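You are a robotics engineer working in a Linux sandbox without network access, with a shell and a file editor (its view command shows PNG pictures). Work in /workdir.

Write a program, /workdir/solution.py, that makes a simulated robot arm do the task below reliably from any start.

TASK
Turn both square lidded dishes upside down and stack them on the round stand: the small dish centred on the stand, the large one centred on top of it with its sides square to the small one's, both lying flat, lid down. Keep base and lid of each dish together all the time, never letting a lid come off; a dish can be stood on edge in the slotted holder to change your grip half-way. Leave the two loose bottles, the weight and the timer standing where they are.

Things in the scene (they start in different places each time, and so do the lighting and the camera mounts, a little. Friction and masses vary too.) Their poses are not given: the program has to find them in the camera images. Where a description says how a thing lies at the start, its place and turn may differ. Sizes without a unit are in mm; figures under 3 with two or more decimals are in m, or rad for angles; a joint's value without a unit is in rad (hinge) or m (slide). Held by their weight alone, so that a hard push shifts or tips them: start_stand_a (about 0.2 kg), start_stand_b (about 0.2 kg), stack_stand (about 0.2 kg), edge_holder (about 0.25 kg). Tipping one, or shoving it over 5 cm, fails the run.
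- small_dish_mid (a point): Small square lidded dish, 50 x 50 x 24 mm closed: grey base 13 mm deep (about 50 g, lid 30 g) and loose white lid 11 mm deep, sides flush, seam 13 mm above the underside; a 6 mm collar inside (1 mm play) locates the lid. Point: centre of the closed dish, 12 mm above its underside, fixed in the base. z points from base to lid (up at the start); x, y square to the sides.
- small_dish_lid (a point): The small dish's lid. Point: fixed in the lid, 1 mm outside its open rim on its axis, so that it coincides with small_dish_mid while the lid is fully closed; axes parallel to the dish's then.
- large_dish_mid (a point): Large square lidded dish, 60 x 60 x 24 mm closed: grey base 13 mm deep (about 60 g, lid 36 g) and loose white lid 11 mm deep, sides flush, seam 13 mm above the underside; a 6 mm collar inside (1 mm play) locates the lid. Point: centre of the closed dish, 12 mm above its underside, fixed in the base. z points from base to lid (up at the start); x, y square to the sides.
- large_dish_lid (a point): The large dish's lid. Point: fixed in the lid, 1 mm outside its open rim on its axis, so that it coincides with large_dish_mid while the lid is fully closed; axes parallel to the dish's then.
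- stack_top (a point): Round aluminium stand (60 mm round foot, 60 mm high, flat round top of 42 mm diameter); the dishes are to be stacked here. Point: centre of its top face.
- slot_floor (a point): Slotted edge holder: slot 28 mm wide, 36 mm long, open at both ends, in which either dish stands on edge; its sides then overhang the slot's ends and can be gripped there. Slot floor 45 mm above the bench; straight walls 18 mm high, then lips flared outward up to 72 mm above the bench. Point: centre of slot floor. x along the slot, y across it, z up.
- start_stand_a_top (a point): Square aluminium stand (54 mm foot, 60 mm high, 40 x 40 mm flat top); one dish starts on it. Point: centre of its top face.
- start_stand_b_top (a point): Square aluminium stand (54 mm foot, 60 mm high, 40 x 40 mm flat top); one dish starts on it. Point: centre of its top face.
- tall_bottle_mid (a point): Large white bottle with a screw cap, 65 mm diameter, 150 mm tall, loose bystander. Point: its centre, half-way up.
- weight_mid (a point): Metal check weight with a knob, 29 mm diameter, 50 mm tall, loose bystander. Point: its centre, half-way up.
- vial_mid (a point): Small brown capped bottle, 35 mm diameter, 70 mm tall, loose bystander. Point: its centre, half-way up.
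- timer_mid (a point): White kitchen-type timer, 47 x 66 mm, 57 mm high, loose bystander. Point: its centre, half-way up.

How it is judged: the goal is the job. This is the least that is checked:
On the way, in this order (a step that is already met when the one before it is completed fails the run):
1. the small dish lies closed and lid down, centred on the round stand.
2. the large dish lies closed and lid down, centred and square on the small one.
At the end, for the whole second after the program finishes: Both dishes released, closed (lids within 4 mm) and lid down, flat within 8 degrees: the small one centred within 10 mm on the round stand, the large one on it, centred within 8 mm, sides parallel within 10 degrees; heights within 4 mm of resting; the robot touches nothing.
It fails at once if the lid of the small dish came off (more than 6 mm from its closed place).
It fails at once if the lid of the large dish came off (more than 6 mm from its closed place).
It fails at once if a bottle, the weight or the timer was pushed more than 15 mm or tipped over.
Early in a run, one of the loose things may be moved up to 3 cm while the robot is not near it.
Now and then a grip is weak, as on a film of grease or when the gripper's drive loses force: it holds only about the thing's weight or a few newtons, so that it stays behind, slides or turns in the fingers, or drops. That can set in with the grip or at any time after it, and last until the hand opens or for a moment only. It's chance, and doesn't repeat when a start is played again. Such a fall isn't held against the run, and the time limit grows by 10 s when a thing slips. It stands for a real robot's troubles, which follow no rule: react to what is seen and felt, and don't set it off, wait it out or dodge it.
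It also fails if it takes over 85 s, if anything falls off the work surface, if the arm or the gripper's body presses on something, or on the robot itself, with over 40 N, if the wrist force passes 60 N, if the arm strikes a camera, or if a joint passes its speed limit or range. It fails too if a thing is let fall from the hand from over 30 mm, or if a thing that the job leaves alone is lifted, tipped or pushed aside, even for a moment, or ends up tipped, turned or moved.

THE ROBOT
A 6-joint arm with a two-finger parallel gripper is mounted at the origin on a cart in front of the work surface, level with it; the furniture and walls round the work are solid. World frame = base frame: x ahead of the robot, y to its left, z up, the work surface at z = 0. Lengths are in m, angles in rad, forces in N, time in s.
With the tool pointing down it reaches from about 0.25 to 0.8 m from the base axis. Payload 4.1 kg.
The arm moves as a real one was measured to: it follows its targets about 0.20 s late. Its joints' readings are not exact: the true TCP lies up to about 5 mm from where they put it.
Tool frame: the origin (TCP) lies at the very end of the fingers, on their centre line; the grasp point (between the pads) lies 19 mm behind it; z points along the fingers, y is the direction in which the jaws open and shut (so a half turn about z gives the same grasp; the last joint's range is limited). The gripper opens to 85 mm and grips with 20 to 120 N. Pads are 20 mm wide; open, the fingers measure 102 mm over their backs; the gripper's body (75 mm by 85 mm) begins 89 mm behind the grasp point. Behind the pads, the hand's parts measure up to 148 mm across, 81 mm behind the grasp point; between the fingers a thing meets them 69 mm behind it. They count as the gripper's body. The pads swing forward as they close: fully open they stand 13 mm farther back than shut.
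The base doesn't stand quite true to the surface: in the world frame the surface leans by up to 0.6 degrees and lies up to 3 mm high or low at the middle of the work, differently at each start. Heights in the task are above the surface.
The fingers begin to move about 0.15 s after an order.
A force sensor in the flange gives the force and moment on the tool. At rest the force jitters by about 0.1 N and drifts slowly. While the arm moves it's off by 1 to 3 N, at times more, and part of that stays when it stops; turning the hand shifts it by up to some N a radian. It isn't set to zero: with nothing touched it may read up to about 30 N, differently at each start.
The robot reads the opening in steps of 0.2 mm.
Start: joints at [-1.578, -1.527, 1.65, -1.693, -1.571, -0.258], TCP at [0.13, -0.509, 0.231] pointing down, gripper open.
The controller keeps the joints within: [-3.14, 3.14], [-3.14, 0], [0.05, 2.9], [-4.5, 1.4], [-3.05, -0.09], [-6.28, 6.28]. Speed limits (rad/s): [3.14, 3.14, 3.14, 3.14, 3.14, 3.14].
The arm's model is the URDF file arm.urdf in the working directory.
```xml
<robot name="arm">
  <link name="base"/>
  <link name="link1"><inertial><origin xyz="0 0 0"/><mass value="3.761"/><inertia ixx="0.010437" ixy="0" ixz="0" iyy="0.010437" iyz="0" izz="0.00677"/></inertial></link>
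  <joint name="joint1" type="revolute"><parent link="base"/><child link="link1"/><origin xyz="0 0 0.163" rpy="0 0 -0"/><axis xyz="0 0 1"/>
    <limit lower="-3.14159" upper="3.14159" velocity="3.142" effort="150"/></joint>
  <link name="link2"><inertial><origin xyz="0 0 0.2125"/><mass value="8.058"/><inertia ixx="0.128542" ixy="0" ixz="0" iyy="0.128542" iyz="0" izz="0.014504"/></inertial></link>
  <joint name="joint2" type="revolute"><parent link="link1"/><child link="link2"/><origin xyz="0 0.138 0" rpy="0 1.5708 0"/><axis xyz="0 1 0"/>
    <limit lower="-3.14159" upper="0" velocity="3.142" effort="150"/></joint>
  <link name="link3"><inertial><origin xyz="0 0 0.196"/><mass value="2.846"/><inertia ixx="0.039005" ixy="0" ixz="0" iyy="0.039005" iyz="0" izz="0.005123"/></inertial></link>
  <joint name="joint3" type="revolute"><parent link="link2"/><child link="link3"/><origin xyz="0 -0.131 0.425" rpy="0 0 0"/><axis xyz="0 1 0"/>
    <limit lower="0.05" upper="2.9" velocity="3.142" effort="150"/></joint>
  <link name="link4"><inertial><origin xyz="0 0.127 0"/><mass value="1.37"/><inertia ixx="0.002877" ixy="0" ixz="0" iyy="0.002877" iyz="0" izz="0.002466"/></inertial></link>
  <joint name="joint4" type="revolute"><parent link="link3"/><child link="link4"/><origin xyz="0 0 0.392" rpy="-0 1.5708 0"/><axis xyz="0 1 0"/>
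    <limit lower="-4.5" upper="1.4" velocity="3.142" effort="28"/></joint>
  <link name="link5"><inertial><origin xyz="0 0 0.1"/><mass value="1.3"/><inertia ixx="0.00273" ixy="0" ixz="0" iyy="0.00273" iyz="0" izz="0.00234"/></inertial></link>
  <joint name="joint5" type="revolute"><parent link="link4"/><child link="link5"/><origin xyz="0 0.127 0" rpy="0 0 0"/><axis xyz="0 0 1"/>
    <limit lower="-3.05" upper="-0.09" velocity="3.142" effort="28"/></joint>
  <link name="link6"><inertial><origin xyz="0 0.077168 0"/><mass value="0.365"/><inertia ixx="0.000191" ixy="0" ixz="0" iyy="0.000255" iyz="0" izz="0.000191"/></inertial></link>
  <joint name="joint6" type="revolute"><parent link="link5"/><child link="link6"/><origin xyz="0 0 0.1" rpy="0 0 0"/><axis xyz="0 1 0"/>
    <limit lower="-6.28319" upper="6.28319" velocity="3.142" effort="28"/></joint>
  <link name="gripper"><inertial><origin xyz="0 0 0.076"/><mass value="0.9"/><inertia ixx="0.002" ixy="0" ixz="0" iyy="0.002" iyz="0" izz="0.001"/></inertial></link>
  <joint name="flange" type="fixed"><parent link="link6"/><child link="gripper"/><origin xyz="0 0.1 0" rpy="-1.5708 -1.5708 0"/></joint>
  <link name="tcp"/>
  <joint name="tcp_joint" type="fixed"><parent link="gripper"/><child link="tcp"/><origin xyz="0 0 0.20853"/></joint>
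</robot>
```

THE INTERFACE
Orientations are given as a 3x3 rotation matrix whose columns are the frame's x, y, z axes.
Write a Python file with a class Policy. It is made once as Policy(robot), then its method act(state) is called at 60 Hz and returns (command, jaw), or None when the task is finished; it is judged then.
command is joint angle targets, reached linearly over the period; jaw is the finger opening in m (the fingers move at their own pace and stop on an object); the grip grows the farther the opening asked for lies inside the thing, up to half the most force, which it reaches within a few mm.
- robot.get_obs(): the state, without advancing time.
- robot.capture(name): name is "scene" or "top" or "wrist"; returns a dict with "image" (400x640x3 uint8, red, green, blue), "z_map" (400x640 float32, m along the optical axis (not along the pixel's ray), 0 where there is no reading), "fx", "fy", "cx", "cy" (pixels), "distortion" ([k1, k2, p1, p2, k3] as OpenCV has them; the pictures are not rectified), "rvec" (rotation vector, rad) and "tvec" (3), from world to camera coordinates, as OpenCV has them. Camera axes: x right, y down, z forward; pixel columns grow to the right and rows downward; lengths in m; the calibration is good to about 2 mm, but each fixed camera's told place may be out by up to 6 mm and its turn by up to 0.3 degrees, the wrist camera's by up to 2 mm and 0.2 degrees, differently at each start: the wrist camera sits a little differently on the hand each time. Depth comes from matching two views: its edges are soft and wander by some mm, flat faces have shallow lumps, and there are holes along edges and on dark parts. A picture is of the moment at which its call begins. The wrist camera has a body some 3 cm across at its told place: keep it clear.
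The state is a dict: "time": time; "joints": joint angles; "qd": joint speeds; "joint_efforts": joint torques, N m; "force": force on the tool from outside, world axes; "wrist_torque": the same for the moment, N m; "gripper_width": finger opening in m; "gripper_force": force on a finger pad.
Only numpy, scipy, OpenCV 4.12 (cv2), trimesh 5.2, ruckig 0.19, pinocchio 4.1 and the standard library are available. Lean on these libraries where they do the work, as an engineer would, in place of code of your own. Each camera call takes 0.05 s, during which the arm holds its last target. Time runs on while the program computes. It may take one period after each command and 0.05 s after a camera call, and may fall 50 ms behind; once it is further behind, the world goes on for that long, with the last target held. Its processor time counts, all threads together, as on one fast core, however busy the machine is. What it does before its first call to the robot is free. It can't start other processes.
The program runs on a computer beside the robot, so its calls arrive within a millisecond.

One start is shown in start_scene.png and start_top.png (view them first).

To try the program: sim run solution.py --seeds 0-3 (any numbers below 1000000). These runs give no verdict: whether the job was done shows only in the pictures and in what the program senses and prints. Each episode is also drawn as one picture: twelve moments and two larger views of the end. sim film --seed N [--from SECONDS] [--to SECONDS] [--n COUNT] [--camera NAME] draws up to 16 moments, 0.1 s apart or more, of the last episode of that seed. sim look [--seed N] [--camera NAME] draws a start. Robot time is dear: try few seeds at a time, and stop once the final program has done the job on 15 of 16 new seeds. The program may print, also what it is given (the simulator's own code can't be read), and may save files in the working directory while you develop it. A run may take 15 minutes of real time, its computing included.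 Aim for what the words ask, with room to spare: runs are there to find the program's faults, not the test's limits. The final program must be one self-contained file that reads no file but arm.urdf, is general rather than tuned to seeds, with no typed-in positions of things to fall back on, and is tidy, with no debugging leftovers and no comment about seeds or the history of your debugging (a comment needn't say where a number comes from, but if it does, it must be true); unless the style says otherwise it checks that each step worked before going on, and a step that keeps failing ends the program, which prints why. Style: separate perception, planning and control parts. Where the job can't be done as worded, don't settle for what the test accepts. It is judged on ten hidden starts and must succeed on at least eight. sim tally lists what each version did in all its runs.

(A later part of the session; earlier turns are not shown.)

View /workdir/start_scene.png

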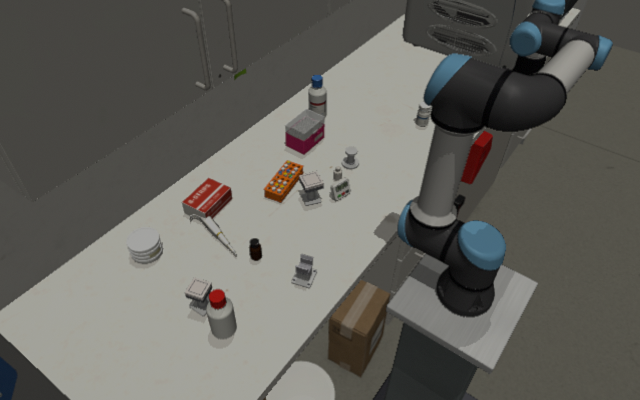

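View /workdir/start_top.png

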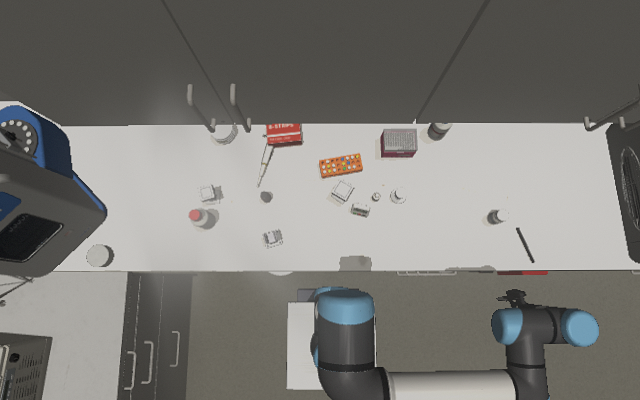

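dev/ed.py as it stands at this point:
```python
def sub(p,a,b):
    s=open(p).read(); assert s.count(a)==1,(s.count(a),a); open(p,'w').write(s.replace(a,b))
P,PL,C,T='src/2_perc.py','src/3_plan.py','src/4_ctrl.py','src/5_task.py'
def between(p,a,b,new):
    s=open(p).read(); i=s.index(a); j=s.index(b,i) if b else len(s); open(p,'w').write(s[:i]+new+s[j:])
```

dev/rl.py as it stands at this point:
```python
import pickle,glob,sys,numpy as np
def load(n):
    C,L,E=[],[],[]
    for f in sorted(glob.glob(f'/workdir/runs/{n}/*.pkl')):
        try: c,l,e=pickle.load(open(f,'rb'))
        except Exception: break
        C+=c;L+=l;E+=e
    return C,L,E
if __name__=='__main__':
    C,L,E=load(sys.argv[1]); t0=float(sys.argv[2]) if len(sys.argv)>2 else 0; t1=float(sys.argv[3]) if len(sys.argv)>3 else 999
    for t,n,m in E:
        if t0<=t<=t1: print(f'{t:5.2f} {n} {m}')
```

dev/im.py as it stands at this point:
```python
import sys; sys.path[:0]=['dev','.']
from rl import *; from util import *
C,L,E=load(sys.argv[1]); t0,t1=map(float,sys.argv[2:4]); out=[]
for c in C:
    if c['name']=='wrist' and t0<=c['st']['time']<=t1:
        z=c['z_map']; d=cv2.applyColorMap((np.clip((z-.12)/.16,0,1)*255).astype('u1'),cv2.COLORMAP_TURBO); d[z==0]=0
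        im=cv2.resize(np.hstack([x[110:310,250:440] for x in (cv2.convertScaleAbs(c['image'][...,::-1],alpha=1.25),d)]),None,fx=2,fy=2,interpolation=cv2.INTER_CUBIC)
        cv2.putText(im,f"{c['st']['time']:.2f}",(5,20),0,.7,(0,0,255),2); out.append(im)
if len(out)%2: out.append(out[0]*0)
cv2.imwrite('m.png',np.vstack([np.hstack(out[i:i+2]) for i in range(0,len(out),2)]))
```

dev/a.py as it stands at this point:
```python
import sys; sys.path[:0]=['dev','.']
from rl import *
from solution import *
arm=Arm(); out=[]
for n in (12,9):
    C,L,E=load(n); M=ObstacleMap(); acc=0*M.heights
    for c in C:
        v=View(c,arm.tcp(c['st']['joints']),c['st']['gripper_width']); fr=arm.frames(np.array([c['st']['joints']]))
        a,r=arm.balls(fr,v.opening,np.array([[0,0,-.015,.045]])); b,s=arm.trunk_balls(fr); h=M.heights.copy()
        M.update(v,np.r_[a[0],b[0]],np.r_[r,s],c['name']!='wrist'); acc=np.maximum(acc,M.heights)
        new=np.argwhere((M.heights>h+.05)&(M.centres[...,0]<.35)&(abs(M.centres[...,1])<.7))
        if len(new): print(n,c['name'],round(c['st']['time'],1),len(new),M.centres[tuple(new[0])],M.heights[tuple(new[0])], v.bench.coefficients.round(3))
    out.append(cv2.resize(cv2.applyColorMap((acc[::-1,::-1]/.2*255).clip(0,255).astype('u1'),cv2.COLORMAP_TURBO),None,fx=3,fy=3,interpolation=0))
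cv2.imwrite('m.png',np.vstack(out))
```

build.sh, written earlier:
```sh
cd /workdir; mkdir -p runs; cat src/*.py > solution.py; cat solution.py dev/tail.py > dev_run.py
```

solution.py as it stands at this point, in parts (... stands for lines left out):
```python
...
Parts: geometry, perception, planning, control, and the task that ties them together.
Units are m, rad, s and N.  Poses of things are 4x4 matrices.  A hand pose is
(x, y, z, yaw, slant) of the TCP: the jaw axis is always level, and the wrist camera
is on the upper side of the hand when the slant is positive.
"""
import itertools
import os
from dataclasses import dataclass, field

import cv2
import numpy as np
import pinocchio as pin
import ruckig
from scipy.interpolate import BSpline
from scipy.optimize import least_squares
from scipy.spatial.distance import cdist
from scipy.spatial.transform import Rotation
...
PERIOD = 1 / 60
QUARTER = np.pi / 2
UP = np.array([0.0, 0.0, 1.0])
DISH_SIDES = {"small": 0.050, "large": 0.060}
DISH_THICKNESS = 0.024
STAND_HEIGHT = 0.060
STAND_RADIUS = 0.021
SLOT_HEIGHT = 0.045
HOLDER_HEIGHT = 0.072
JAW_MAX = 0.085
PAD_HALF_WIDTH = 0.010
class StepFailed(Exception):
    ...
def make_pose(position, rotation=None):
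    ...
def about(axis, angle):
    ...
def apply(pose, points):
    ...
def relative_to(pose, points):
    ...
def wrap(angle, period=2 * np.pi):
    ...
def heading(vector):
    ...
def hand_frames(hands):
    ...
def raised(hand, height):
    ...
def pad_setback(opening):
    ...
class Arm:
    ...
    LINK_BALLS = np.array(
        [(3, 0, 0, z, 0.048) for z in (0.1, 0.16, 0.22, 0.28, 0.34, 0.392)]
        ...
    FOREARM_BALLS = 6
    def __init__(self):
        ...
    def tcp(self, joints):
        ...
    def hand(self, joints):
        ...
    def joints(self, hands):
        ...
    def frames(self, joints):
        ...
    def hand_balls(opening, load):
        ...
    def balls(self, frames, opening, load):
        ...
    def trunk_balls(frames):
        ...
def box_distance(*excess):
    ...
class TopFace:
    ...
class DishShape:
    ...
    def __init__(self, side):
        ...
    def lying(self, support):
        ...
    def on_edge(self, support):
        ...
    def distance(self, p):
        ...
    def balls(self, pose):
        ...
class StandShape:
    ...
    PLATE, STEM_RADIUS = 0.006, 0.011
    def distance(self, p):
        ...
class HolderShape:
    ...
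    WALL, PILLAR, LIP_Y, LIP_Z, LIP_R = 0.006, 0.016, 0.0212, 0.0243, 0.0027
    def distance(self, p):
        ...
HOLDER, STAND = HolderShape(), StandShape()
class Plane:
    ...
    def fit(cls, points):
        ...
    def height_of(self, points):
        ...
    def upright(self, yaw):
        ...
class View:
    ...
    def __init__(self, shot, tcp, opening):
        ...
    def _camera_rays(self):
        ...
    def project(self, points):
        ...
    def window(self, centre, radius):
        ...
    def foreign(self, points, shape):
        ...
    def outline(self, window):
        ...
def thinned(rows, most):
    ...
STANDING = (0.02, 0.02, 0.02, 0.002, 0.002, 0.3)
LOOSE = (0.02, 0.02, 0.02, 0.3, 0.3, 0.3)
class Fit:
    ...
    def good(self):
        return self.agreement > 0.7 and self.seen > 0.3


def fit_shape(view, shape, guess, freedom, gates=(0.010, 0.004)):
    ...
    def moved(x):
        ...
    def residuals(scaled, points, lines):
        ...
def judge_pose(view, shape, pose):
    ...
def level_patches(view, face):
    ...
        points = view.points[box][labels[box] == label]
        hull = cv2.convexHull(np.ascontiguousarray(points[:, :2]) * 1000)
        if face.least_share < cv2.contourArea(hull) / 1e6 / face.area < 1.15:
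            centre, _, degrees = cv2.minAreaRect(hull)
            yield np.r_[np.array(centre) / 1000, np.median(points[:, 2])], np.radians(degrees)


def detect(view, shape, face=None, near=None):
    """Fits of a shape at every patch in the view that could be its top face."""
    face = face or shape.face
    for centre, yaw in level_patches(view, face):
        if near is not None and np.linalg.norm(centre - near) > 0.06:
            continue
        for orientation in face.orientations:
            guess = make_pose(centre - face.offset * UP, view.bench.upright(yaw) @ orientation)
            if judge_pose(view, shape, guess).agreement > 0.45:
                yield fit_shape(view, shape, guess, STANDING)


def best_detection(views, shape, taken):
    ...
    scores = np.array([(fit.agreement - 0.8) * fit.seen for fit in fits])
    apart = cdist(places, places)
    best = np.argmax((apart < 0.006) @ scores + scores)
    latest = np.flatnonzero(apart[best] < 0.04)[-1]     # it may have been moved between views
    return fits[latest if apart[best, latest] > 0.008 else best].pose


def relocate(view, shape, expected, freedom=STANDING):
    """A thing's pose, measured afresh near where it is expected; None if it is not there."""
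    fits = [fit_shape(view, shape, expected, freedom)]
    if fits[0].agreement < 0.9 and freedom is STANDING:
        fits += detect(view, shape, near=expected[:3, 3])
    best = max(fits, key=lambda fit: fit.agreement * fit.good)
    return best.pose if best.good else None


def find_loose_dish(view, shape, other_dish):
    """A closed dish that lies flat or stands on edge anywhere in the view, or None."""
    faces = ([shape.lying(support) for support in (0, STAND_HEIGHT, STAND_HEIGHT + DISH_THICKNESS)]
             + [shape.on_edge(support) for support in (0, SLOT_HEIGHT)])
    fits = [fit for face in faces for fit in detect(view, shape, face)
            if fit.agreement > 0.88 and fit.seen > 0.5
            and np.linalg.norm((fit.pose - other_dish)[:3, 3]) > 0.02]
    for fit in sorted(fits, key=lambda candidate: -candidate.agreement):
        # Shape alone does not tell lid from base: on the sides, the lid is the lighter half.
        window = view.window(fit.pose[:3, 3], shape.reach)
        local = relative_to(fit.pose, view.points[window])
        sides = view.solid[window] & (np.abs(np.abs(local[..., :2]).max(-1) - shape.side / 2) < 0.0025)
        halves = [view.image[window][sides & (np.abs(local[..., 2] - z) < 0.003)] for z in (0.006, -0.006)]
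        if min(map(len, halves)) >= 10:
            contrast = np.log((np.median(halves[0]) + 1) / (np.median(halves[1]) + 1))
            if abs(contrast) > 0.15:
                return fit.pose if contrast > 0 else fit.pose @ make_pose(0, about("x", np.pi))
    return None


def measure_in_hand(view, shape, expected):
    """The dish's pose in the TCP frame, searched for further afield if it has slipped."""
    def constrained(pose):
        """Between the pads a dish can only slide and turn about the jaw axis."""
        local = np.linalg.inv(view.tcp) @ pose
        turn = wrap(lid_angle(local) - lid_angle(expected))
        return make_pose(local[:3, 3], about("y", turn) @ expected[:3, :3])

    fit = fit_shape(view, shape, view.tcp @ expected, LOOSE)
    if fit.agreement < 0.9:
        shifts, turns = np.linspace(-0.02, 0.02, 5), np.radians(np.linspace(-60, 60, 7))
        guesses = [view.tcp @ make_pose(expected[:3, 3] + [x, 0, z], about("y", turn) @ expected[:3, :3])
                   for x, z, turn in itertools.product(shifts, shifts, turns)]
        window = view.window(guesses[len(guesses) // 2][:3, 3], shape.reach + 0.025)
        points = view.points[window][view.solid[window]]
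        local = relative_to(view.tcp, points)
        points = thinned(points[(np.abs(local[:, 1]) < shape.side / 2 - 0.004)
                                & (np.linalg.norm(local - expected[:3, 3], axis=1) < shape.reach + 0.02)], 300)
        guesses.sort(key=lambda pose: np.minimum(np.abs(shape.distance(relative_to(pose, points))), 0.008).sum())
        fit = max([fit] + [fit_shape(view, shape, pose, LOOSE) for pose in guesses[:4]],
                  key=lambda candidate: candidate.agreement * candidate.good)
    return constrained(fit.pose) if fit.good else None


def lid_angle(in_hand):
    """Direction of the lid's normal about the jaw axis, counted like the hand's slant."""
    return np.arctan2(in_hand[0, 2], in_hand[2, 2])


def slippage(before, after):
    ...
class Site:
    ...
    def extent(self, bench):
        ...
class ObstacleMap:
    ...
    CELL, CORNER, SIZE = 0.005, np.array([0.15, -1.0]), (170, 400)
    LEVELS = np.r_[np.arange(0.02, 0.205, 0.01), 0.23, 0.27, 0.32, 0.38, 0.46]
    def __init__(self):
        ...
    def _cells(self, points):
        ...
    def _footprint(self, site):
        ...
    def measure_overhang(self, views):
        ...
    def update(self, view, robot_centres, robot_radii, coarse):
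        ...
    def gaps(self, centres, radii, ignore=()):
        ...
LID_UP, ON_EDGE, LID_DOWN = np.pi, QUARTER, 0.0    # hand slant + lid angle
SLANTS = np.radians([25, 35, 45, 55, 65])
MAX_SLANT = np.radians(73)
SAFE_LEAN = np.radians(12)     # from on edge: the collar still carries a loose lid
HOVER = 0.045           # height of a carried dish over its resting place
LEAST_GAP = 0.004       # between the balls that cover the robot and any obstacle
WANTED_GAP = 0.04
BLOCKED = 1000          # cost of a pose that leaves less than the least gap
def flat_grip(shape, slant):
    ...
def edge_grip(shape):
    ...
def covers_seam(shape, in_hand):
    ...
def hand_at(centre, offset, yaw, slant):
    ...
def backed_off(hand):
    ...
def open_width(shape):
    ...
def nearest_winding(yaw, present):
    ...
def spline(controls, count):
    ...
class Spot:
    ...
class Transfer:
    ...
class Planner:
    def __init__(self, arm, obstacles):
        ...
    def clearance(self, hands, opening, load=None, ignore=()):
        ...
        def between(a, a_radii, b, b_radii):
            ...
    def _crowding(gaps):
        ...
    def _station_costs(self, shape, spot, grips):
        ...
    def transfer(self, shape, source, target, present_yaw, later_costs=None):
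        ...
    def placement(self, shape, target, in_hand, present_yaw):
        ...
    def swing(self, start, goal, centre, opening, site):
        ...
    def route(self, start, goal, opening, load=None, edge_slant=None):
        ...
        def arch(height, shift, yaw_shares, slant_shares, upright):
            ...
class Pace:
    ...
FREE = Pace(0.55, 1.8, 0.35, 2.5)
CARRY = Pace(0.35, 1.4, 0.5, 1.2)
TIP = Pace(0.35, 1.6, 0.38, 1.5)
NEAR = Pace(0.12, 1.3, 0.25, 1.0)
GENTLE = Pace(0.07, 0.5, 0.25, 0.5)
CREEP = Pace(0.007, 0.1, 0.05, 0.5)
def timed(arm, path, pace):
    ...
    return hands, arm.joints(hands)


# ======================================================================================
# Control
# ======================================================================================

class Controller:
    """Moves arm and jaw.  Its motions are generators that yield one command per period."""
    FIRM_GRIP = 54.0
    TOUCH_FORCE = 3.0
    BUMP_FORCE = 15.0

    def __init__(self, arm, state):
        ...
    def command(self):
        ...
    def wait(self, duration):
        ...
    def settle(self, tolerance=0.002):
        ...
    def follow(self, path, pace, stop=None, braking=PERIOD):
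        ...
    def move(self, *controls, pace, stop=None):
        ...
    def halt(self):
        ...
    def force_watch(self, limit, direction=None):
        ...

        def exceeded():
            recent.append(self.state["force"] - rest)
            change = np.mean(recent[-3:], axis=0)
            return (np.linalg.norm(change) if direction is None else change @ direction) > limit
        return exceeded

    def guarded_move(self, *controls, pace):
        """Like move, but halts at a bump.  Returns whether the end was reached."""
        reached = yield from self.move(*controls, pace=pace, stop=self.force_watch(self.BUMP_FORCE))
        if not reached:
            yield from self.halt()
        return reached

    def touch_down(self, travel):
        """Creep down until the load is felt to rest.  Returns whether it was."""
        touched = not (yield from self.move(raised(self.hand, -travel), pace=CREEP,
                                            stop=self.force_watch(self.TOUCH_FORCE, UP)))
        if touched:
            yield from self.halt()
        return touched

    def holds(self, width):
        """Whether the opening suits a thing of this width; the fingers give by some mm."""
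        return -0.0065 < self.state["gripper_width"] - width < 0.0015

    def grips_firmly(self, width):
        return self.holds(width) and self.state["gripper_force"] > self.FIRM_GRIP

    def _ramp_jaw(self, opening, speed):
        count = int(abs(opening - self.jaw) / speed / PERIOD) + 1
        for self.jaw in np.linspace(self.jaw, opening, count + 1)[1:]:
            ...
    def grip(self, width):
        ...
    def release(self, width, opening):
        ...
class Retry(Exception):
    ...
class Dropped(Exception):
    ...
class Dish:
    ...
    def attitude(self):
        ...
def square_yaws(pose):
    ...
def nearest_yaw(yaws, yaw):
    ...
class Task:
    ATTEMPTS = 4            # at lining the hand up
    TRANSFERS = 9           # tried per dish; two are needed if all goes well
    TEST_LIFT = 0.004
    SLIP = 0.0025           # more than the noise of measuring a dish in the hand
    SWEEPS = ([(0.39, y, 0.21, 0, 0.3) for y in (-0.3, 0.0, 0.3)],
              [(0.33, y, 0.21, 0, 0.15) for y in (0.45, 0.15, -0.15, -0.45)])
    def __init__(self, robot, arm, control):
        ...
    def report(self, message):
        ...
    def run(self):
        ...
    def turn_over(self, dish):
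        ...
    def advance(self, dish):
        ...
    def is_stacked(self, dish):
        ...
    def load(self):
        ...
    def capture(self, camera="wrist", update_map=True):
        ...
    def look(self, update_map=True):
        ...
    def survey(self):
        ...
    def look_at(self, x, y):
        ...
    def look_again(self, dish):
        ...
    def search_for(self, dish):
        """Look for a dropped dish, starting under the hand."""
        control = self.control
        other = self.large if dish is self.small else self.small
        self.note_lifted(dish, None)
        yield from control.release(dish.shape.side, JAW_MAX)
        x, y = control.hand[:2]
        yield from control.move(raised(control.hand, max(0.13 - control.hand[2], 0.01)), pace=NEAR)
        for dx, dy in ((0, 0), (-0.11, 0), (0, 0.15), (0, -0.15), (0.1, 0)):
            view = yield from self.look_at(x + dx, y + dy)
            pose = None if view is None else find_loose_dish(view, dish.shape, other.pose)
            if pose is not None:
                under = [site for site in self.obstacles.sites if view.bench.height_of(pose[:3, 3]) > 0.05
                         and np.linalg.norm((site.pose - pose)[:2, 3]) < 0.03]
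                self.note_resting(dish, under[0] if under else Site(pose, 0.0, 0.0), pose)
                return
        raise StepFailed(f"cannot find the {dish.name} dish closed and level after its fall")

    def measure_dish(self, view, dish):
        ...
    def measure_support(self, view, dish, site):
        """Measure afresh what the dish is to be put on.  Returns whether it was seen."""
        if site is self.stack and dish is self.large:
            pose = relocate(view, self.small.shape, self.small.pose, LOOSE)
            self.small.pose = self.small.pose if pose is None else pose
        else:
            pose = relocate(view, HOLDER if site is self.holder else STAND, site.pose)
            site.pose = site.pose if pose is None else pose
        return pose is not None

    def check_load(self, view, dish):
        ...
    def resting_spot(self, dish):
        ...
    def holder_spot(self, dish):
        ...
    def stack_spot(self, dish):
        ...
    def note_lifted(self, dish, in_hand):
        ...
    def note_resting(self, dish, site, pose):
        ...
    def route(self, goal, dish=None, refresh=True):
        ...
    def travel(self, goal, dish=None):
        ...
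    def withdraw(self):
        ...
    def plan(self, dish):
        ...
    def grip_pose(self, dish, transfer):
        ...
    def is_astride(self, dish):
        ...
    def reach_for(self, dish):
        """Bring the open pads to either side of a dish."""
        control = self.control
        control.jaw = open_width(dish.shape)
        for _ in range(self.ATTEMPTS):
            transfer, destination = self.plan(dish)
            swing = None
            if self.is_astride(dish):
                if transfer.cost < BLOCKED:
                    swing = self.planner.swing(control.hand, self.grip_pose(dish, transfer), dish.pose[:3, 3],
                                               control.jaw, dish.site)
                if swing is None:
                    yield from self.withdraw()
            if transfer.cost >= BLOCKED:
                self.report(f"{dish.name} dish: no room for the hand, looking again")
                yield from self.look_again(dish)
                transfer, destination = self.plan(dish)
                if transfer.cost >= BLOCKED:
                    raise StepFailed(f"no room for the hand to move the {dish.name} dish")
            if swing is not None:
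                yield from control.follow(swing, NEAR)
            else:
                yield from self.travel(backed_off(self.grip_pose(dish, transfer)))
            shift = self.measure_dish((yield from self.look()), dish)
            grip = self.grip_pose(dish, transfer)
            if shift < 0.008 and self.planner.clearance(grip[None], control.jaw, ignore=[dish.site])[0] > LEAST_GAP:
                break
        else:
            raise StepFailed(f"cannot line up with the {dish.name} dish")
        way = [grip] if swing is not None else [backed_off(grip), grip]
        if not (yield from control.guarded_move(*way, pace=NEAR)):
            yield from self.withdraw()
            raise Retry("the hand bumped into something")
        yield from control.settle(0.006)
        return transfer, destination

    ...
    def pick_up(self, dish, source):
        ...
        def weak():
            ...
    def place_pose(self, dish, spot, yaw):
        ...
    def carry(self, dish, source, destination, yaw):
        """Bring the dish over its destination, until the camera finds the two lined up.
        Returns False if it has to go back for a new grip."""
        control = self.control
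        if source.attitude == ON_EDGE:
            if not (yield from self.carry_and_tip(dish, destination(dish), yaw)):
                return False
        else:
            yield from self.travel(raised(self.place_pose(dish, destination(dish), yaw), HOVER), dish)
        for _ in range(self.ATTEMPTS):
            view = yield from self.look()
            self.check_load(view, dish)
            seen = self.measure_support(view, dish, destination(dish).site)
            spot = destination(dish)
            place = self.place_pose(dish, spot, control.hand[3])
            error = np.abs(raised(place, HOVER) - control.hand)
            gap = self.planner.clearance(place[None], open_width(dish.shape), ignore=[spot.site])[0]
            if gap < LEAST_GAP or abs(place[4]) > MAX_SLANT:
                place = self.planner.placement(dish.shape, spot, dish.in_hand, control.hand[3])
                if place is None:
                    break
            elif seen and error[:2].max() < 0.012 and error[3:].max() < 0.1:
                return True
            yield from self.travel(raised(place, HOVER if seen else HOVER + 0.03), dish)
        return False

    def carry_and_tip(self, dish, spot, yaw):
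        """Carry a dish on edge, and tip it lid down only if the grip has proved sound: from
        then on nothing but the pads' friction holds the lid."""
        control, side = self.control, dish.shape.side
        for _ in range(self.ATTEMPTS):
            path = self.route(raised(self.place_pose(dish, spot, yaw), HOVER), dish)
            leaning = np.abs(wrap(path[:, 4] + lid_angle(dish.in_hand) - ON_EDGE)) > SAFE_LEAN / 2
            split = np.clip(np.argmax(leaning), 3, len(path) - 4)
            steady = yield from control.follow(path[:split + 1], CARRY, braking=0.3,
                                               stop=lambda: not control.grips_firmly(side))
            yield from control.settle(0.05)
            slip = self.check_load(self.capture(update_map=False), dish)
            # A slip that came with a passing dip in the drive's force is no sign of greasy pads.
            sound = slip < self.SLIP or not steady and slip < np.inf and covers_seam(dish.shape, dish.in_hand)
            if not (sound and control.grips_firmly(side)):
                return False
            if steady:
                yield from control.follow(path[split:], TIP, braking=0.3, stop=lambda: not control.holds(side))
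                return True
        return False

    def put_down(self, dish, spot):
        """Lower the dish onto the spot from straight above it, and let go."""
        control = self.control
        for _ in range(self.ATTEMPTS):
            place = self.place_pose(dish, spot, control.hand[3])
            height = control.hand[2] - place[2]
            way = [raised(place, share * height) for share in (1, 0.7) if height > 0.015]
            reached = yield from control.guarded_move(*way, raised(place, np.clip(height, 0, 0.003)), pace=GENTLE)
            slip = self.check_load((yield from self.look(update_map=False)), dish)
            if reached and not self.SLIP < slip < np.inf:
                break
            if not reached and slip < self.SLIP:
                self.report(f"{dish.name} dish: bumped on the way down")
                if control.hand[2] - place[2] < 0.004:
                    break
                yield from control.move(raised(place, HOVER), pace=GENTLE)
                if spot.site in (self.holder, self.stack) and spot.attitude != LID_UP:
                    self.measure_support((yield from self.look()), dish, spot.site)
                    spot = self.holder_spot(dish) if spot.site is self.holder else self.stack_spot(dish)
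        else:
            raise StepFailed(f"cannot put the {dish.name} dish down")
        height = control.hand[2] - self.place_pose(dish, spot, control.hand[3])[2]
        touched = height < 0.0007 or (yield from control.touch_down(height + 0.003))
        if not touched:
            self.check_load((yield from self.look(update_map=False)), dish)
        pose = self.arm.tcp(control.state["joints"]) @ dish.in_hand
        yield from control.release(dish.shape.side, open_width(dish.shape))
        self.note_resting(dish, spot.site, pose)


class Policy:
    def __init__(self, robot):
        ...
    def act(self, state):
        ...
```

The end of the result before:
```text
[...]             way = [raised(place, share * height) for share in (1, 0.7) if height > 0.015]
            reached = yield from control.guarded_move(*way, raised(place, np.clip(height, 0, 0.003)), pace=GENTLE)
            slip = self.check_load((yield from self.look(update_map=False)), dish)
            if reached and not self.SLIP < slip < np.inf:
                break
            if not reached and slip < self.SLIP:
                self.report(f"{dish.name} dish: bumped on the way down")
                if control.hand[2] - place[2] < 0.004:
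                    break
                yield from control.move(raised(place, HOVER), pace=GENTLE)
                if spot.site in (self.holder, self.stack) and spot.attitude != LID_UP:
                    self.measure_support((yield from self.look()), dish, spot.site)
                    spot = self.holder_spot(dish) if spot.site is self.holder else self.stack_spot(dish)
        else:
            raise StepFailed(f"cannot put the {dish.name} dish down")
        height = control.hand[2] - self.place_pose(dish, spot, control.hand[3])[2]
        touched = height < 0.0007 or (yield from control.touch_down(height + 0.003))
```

```bash
cd /workdir; python3 - <<'E'
import sys; sys.path.insert(0,'dev')
from ed import *
between(C,"    def guarded_move","    def touch_down",'''    def guarded_move(self, *controls, pace):
        """Like move, but halts at a bump, or when a grip that had slackened takes hold again,
        for the load may then hang lower than it is thought to."""
        bumped, slackened, outcome = self.force_watch(self.BUMP_FORCE), False, Outcome.REACHED

        def stop():
            nonlocal slackened, outcome
            firm = self.state["gripper_force"] > self.FIRM_GRIP
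            if bumped():
                outcome = Outcome.BUMPED
            elif slackened and firm:
                outcome = Outcome.REGRIPPED
            slackened |= not firm
            return outcome is not Outcome.REACHED

        if not (yield from self.move(*controls, pace=pace, stop=stop)):
            yield from self.halt()
        return outcome

''')
sub(C,"class Controller:",'''class Outcome(Enum):
    REACHED, BUMPED, REGRIPPED = range(3)


class Controller:''')
sub('src/0_head.py',"import dataclass, field\n","import dataclass, field\nfrom enum import Enum\n")
sub(T,"if not (yield from control.guarded_move(*way, pace=NEAR)):","if (yield from control.guarded_move(*way, pace=NEAR)) is Outcome.BUMPED:")
sub(T,"reached = yield from control.guarded_move","outcome = yield from control.guarded_move")
sub(T,"if reached and not self.SLIP","if outcome is Outcome.REACHED and not self.SLIP")
sub(T,"if not reached and slip <","if outcome is Outcome.BUMPED and slip <")
E
sh dev/build.sh; sim run solution.py --seeds 100-103
```

```text
seed 100: stopped at 85.00 s: out of time (85.0 s, 3.62 s of it while the program computed)
  peaks (forces smoothed over 0.04 s; joint_speed as a share of its limit): {'wrist_N': 6.33, 'joint_speed': 0.59}
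  printed:
     23.8 s  small dish: put back for a new grip
     39.2 s  small dish: put back for a new grip
     54.6 s  small dish: put back for a new grip
     70.0 s  small dish: put back for a new grip
seed 101: ran (51.56 s, 1.01 s of it while the program computed)
  peaks (forces smoothed over 0.04 s; joint_speed as a share of its limit): {'wrist_N': 10.19, 'joint_speed': 0.51}
  printed:
     27.3 s  small dish on the stack: 0.9 mm off centre, +0.2 mm in height, tilt 0.9 deg, twist +0.0 deg
     50.2 s  large dish on the stack: 0.8 mm off centre, +0.3 mm in height, tilt 1.0 deg, twist +0.1 deg
     50.2 s  both dishes are stacked
seed 102: ran (52.61 s, 1.14 s of it while the program computed)
  peaks (forces smoothed over 0.04 s; joint_speed as a share of its limit): {'wrist_N': 11.94, 'joint_speed': 0.53}
  printed:
     26.4 s  small dish on the stack: 1.0 mm off centre, +0.2 mm in height, tilt 2.0 deg, twist +0.0 deg
     31.1 s  large dish: the grip is weak or askew
     51.3 s  large dish on the stack: 0.8 mm off centre, +0.2 mm in height, tilt 1.4 deg, twist +0.4 deg
     51.3 s  both dishes are stacked
seed 103: ran (52.38 s, 0.98 s of it while the program computed)
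  peaks (forces smoothed over 0.04 s; joint_speed as a share of its limit): {'wrist_N': 11.36, 'joint_speed': 0.64}
  printed:
     26.4 s  small dish on the stack: 0.7 mm off centre, +0.1 mm in height, tilt 1.0 deg, twist +0.0 deg
     32.1 s  large dish: the grip did not hold
     51.0 s  large dish on the stack: 0.6 mm off centre, +0.2 mm in height, tilt 0.7 deg, twist +0.1 deg
     51.0 s  both dishes are stacked
seed 100 drawn, picture: /workdir/pics/film_24_100.png
seed 101 drawn, picture: /workdir/pics/film_24_101.png
seed 102 drawn, picture: /workdir/pics/film_24_102.png
seed 103 drawn, picture: /workdir/pics/film_24_103.png
4 run
```

```bash
cd /workdir; cat dev_run.py - > dev_c.py <<'E'
Task.TRANSFERS=2
E
sim run dev_c.py --seeds 100; python3 dev/rl.py 13 4 40| cut -c1-190; python3 dev/im.py 13 8 17
```

View /workdir/m.png

```text
seed 100: ran (41.05 s, 1.78 s of it while the program computed)
  peaks (forces smoothed over 0.04 s; joint_speed as a share of its limit): {'wrist_N': 6.85, 'joint_speed': 0.59}
  printed:
    log 13
     24.1 s  small dish: put back for a new grip
     39.8 s  small dish: put back for a new grip
     39.8 s  giving up: moving the small dish keeps failing
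seed 100 drawn, picture: /workdir/pics/film_25_100.png
1 run
 4.39 fit_shape DishShape 0.06 p [506.2 230.5  68.9] d [ 0.5  1.4 -0. ] rot [ 0.  -0.   1.9] ag 1.00 seen 1.00
 4.39 fit_shape DishShape 0.06 p [504.8 227.5  66.3] d [1.2 0.  0. ] rot [0.  0.  1.2] ag 1.00 seen 1.00
 4.39 fit_shape DishShape 0.05 p [ 552.2 -431.5   67. ] d [ 0.6 -0.5  0. ] rot [ 0.  -0.   0.1] ag 1.00 seen 1.00
 4.39 fit_shape HolderShape  p [394.2 185.8  42.8] d [ 2.6 -3.4 -0. ] rot [-0.3  0.3  2.1] ag 0.99 seen 1.00
 4.39 fit_shape HolderShape  p [391.1 185.3  42.9] d [-0.5 -3.9  0.1] rot [-0.4  0.8  1.8] ag 0.61 seen 0.93
 4.39 fit_shape HolderShape  p [399.3 185.2  41.1] d [-3.   4.2  0.4] rot [ 0.4 -2.2 17.3] ag 0.64 seen 0.77
 4.39 fit_shape HolderShape  p [396.8 186.3  40.9] d [-5.5  5.4  0.1] rot [ 0.3 -0.  29.3] ag 0.82 seen 0.89
 4.39 fit_shape StandShape  p [ 459.8 -141.    57.9] d [-0.3  0.3  0. ] rot [-0.7  0.  -1.8] ag 0.99 seen 1.00
 4.39 fit_shape StandShape  p [ 457.6 -141.2   55. ] d [-0.1 -0.4  0.1] rot [0.5 0.1 1.3] ag 0.98 seen 1.00
 4.39 fit_shape StandShape  p [ 467.  -124.3   54.7] d [ 0.5  0.3 -0. ] rot [ 0.1 -0.  -0.1] ag 0.97 seen 1.00
 4.39 plan Transfer(cost=np.float64(6.043815050626889), pick_yaw=np.float64(1.1921267577311898), slant=np.float64(0.7853981633974483), offset=array([-0.00681802, -0.        , -0.01336053]), 
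 4.39 why all 59 obst 73 pose 0 ball 14 at [ 0.52  -0.513  0.165] q3 0.84
 4.39 why all 39 obst 61 pose 0 ball 25 at [0.422 0.209 0.064] q3 2.10
 4.39 route to [ 0.543 -0.454  0.119  1.192  0.785] zmax 0.210 midslant 0.54 gap 44 at 33 cpu 0.06
 7.93 fit_shape DishShape 0.05 p [ 553.4 -434.5   68.7] d [ 1.2 -3.1  1.7] rot [ 0.   0.  -0.6] ag 1.00 seen 1.00
 9.73 fit_shape DishShape 0.05 p [ 553.7 -434.1   68.5] d [ 0.4  0.4 -0.2] rot [ 0.1 -0.  -0.8] ag 1.00 seen 0.99
 9.73 measure_in_hand [ -6.9   0.  -12.4] 135.5
10.27 fit_shape DishShape 0.05 p [ 553.5 -433.9   71.5] d [-0.2  0.1  0. ] rot [ 0.4 -0.2  0.1] ag 1.00 seen 0.98
10.27 measure_in_hand [ -6.9  -0.1 -12.4] 136.0
11.17 route to [ 0.397  0.182  0.099  2.112 -0.802] zmax 0.189 midslant -0.76 gap 24 at 9 cpu 0.13
15.03 fit_shape DishShape 0.05 p [394.5 185.9 112.5] d [ 0.1  0.2 -0.5] rot [-0.5 -0.5 -0. ] ag 1.00 seen 0.98
15.03 measure_in_hand [ -6.5   0.  -12.2] 135.3
15.03 fit_shape HolderShape  p [393.  186.   46.7] d [-1.3  0.1  3.9] rot [0.1 0.1 0.5] ag 0.62 seen 0.95
15.03 route to [ 0.397  0.182  0.13   2.112 -0.79 ] zmax 0.130 midslant -0.80 gap 23 at 0 cpu 0.07
16.13 fit_shape DishShape 0.05 p [394.9 186.  142.3] d [0.2 0.2 0.1] rot [ 0.3 -0.3  0.2] ag 1.00 seen 0.99
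16.13 measure_in_hand [ -6.5   0.3 -12.3] 135.4
16.13 fit_shape HolderShape  p [392.7 186.3  46.6] d [-1.5  0.4  3.8] rot [0.7 0.4 0.5] ag 0.70 seen 1.00
16.13 route to [ 0.397  0.182  0.129  2.112 -0.792] zmax 0.130 midslant -0.79 gap 39 at 53 cpu 0.08
16.72 fit_shape DishShape 0.05 p [394.5 185.7 142.9] d [-0.2 -0.2  0.1] rot [ 0.1 -0.7 -0. ] ag 1.00 seen 0.99
16.72 measure_in_hand [ -6.7   0.  -12.4] 135.1
16.72 fit_shape HolderShape  p [392.8 186.   46.8] d [-1.4  0.2  4. ] rot [ 0.6  0.4 -0.3] ag 0.67 seen 1.00
16.72 route to [ 0.397  0.182  0.129  2.112 -0.788] zmax 0.129 midslant -0.79 gap 39 at 0 cpu 0.08
17.29 fit_shape DishShape 0.05 p [394.6 185.8 142.6] d [ 0.1  0.1 -0.2] rot [ 0.2 -0.5  0.2] ag 1.00 seen 0.98
17.29 measure_in_hand [ -6.5   0.2 -12.3] 135.0
17.29 fit_shape HolderShape  p [392.7 186.2  46.5] d [-1.5  0.4  3.8] rot [0.8 0.4 0.2] ag 0.68 seen 1.00
17.29 route to [ 0.397  0.182  0.129  2.112 -0.786] zmax 0.129 midslant -0.79 gap 39 at 0 cpu 0.07
17.83 route to [ 0.558 -0.422  0.11   1.182  0.785] zmax 0.170 midslant -0.75 gap 19 at 34 cpu 0.13
21.64 fit_shape DishShape 0.05 p [ 553.2 -434.5  113.4] d [-0.1  0.  -0.2] rot [ 0.2 -0.5 -0.6] ag 1.00 seen 0.99
21.64 measure_in_hand [ -6.7   0.1 -12.1] 135.5
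22.84 fit_shape DishShape 0.05 p [ 553.1 -434.6   72.4] d [-0.1 -0.1  0. ] rot [-0.1  0.1 -0.4] ag 1.00 seen 0.99
22.84 measure_in_hand [ -6.8   0.  -12.2] 135.4
24.06 plan Transfer(cost=np.float64(1.216829466783416), pick_yaw=np.float64(1.1819728996195908), slant=np.float64(0.7853981633974483), offset=array([-0.00681802, -0.        , -0.01336053]), 
24.06 why all 49 obst 49 pose 0 ball 25 at [ 0.587 -0.444  0.074] q3 0.83
24.06 why all 39 obst 61 pose 0 ball 25 at [0.422 0.209 0.064] q3 2.10
24.44 fit_shape DishShape 0.05 p [ 553.2 -435.2   68.6] d [-0.1 -0.6  0.1] rot [ 0.  -0.  -0.5] ag 1.00 seen 1.00
25.31 fit_shape DishShape 0.05 p [ 553.4 -434.9   68.5] d [ 0.2  0.4 -0.1] rot [ 0.5 -0.  -0.7] ag 1.00 seen 0.99
25.31 measure_in_hand [ -6.8  -0.1 -12.6] 135.5
25.82 fit_shape DishShape 0.05 p [ 553.4 -434.9   71.5] d [ 0.2 -0.2  0.1] rot [ 0.1  0.  -0.4] ag 1.00 seen 0.98
25.82 measure_in_hand [ -6.9   0.2 -12.7] 135.6
26.73 route to [ 0.397  0.182  0.099  2.112 -0.796] zmax 0.189 midslant -0.76 gap 24 at 9 cpu 0.14
30.56 fit_shape DishShape 0.05 p [394.6 185.8 112.5] d [ 0.1  0.1 -0.4] rot [-0.2 -0.3  0.1] ag 1.00 seen 0.99
30.56 measure_in_hand [ -6.5   0.3 -12.4] 135.3
30.56 fit_shape HolderShape  p [392.7 186.   46.4] d [-1.5  0.2  3.7] rot [0.2 0.1 0.2] ag 0.64 seen 0.95
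30.56 route to [ 0.397  0.182  0.129  2.112 -0.79 ] zmax 0.129 midslant -0.79 gap 23 at 0 cpu 0.07
31.67 fit_shape DishShape 0.05 p [394.5 185.8 142.2] d [-0.1 -0.   0.1] rot [-0.  -0.5  0.1] ag 1.00 seen 0.99
31.67 measure_in_hand [ -6.6   0.2 -12.5] 135.0
31.67 fit_shape HolderShape  p [392.7 186.   46.7] d [-1.5  0.2  3.9] rot [0.6 0.3 0.1] ag 0.68 seen 1.00
31.67 route to [ 0.397  0.182  0.129  2.112 -0.785] zmax 0.129 midslant -0.79 gap 39 at 0 cpu 0.07
32.21 fit_shape DishShape 0.05 p [394.7 186.  143. ] d [0.2 0.2 0.2] rot [0.4 0.7 0. ] ag 1.00 seen 0.97
32.21 measure_in_hand [ -6.7   0.5 -12.7] 135.6
32.21 fit_shape HolderShape  p [392.6 186.   46.6] d [-1.6  0.2  3.8] rot [0.5 0.3 0.4] ag 0.66 seen 1.00
32.21 route to [ 0.396  0.182  0.129  2.112 -0.797] zmax 0.129 midslant -0.79 gap 38 at 53 cpu 0.07
32.89 fit_shape DishShape 0.05 p [394.  185.4 142.6] d [-0.6 -0.5 -0.1] rot [ 0.1 -0.8  0. ] ag 1.00 seen 1.00
32.89 measure_in_hand [ -6.7  -0.3 -12.6] 135.3
32.89 fit_shape HolderShape  p [392.6 186.1  46.7] d [-1.6  0.3  4. ] rot [0.8 0.5 0.3] ag 0.69 seen 1.00
32.89 route to [ 0.397  0.182  0.129  2.112 -0.791] zmax 0.129 midslant -0.79 gap 38 at 0 cpu 0.07
33.52 route to [ 0.559 -0.423  0.109  1.174  0.78 ] zmax 0.169 midslant -0.75 gap 19 at 34 cpu 0.13
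37.33 fit_shape DishShape 0.05 p [ 553.6 -435.5  113.3] d [ 0.5 -0.3 -0.2] rot [-0.3  0.2 -0.1] ag 1.00 seen 0.99
37.33 measure_in_hand [ -6.9   0.3 -12.5] 134.9
38.53 fit_shape DishShape 0.05 p [ 552.8 -435.2   72.4] d [-0.3  0.   0.1] rot [ 0.6 -0.1 -0.6] ag 1.00 seen 0.99
38.53 measure_in_hand [ -6.9   0.1 -12.6] 135.5
```

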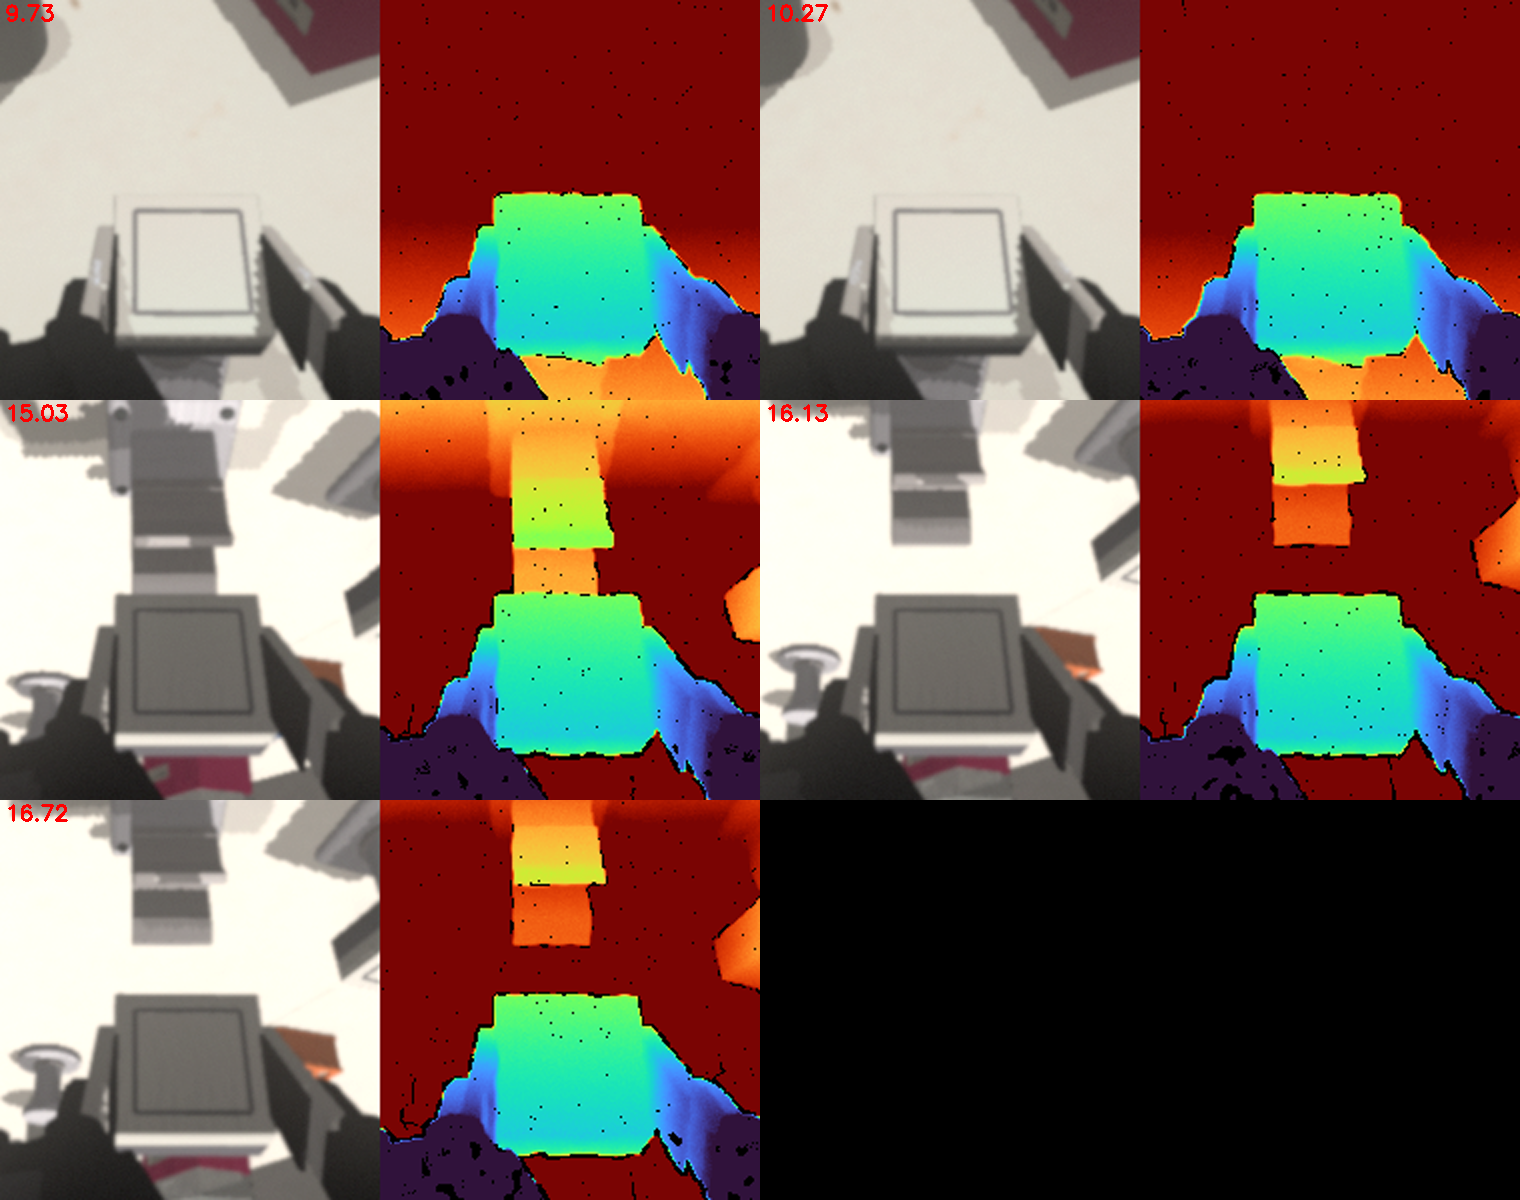

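```bash
cd /workdir; python3 - <<'E'
import sys; sys.path.insert(0,'dev')
from ed import *
sub(P,"self.agreement > 0.7 and","self.agreement > 0.8 and")
between(P,"def relocate","def find_loose_dish",'''def search(view, shape, expected, freedom, guesses):
    """Fit at the expected pose; if that is not convincing, also at those of the `guesses`
    (an array of poses, made on demand) that lie closest to the measured surface."""
    best = fit_shape(view, shape, expected, freedom)
    if best.good and best.agreement > 0.92:
        return best.pose
    radius = shape.reach + 0.035
    window = view.window(expected[:3, 3], radius)
    points = view.points[window][view.solid[window]]
    points = thinned(points[(np.linalg.norm(points - expected[:3, 3], axis=1) < radius)
                            & (view.bench.height_of(points) > 0.01) & ~view.foreign(points, shape)], 250)
    poses = guesses()
    local = (points - poses[:, None, :3, 3]) @ poses[:, :3, :3]
    closest = poses[np.argsort(np.minimum(np.abs(shape.distance(local)), 0.005).sum(1))[:16]]
    for guess in sorted(closest, key=lambda pose: -judge_pose(view, shape, pose).agreement)[:4]:
        best = max(best, fit_shape(view, shape, guess, freedom), key=lambda fit: fit.agreement * fit.good)
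        if best.good and best.agreement > 0.95:
            break
    return best.pose if best.good else None


def relocate(view, shape, expected, freedom):
    """A resting thing's pose, measured afresh near where it is expected; None if not there."""
    def guesses():
        shifts = np.linspace(-0.036, 0.036, 19)
        turned = [about("z", turn) @ expected[:3, :3] for turn in (-0.2, 0, 0.2)]
        return np.array([make_pose(expected[:3, 3] + [x, y, 0], rotation)
                         for x, y, rotation in itertools.product(shifts, shifts, turned)])
    return search(view, shape, expected, freedom, guesses)


''')
between(P,"def measure_in_hand","def lid_angle",'''def measure_in_hand(view, shape, expected):
    """A gripped dish's pose in the TCP frame, or None.  Between the pads it can only slide,
    and turn about the jaw axis."""
    def guesses():
        shifts = np.linspace(-0.024, 0.024, 9)
        turned = [about("y", turn) @ expected[:3, :3] for turn in np.radians(np.linspace(-60, 60, 11))]
        return view.tcp @ np.array([make_pose(expected[:3, 3] + [x, 0, z], rotation)
                                    for x, z, rotation in itertools.product(shifts, shifts, turned)])

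    pose = search(view, shape, view.tcp @ expected, LOOSE, guesses)
    if pose is None:
        return None
    local = np.linalg.inv(view.tcp) @ pose
    return make_pose(local[:3, 3], about("y", lid_angle(local) - lid_angle(expected)) @ expected[:3, :3])


''')
sub(P,"def detect(view, shape, face=None, near=None):","def detect(view, shape, face=None):")
sub(P,'''        if near is not None and np.linalg.norm(centre - near) > 0.06:
            continue
''','')
sub(T,'''            pose = relocate(view, HOLDER if site is self.holder else STAND, site.pose)
''','''            shape = HOLDER if site is self.holder else STAND
            expected = make_pose(site.pose[:3, 3], view.bench.upright(heading(site.pose[:3, 0])))
            expected[2, 3] += shape.face.height - view.bench.height_of(expected[:3, 3])
            pose = relocate(view, shape, expected, STANDING)
''')
sub(T,'''        control = self.control
        if source.attitude == ON_EDGE:''','''        control = self.control
        if source.attitude == ON_EDGE:''')
sub(T,'''            yield from self.travel(raised(place, HOVER if seen else HOVER + 0.03), dish)
        return False''','''            yield from self.travel(raised(place, HOVER if seen else HOVER + 0.03), dish)
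        self.report(f"{dish.name} dish: cannot line it up with its destination")
        return False''')
sub(T,'''            if not (sound and control.grips_firmly(side)):
''','''            if not (sound and control.grips_firmly(side)):
                self.report(f"{dish.name} dish: the grip is too weak to tip it")
''')
E
sh dev/build.sh
cat > dev/a.py <<'E'
import sys,time,re; sys.path[:0]=['dev','.']
from rl import *
from solution import *
arm=Arm(); rng=np.random.default_rng(0); res={}
for n in (0,2,3,5,6,7,8,9,11,12,13):
    C,L,E=load(n); W=[c for c in C if c['name']=='wrist']; seen=set()
    for t,k,m in E:
        if k!='fit_shape' or t<5: continue
        c=min(W,key=lambda c:abs(c['st']['time']-t))
        name=m.split()[0]; side=float(m.split()[1]) if name=='DishShape' else 0
        if (t,name,side) in seen: continue
        seen.add((t,name,side))
        sh={'HolderShape':HOLDER,'StandShape':STAND}.get(name) or DishShape(side)
        p=np.array(re.search(r'p \[(.*?)\]',m)[1].split(),float)/1e3
        v=View(c,arm.tcp(c['st']['joints']),c['st']['gripper_width']); h=v.bench.height_of(p); yaw=heading(v.tcp[:3,1]); loc=relative_to(v.tcp,p)
        if name=='DishShape' and (loc[2]<.02 or not(abs(h-.072)<.002)): continue
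        R=v.bench.upright(yaw); 
        ref=relocate(v,sh,make_pose(p+UP*(sh.face.height-sh.face.offset-h),R),STANDING)
        if ref is None: print('no ref',n,t,name); continue
        for r in (.004,.007,.015,.032,.032):
            a=rng.uniform(0,7); g=make_pose(ref[:3,3]+[r*np.cos(a),r*np.sin(a),rng.uniform(-.004,.004)*(name=='DishShape')],about('z',rng.uniform(-.1,.1))@ref[:3,:3])
            t0=time.time(); o=relocate(v,sh,g,STANDING); e=np.inf if o is None else np.linalg.norm((o-ref)[:3,3])*1e3
            res.setdefault(name+str(side),[]).append((e,time.time()-t0))
            if e>1.2: print(n,t,name,side,r,e, c['st']['gripper_force'])
for k,r in res.items(): r=np.array(r); print(k,len(r),np.percentile(r[:,0],[50,95]),r[:,1].mean(),r[:,1].max())
E
OMP_NUM_THREADS=1 python3 dev/a.py
```

```text
0 7.1083 DishShape 0.05 0.032 1.7211627502116245 0.0
2 33.9833 HolderShape 0 0.015 3.873972575189068 63.75405921497759
3 22.9917 StandShape 0 0.015 1.3534328883375968 68.92038320191205
5 32.0583 DishShape 0.06 0.032 2.0547805784572457 0.0
6 23.6917 StandShape 0 0.015 1.272491989853512 61.750511545396876
8 7.1583 DishShape 0.05 0.032 2.024548165311511 0.0
8 33.725 DishShape 0.06 0.032 2.460605445950825 0.0
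8 40.4333 HolderShape 0 0.015 3.594169949022211 63.77932416658382
8 40.4333 HolderShape 0 0.032 33.478827374602226 63.77932416658382
9 59.5833 HolderShape 0 0.015 4.106514039351264 63.72419695383542
no ref 11 8.975 HolderShape
11 10.8167 StandShape 0 0.015 1.6906771408537076 0.0
11 46.9333 HolderShape 0 0.032 33.632071677661806 63.723953517809306
12 7.4083 DishShape 0.05 0.032 3.153413168125404 0.0
12 38.125 StandShape 0 0.015 1.2997100267775992 61.60480753432694
12 43.6167 DishShape 0.06 0.032 1.4039877285166373 0.0
13 31.6667 HolderShape 0 0.015 4.150879416492716 61.61762331518503
DishShape0.05 155 [0.0143795  0.47099336] 0.02646072449222688 0.07023215293884277
HolderShape0 140 [0.05007867 0.96317616] 0.07738884346825736 0.12949204444885254
StandShape0 85 [0.11554965 0.73788717] 0.0519954428953283 0.13527655601501465
DishShape0.06 55 [0.01298125 1.22538805] 0.023514912345192648 0.06582927703857422
```

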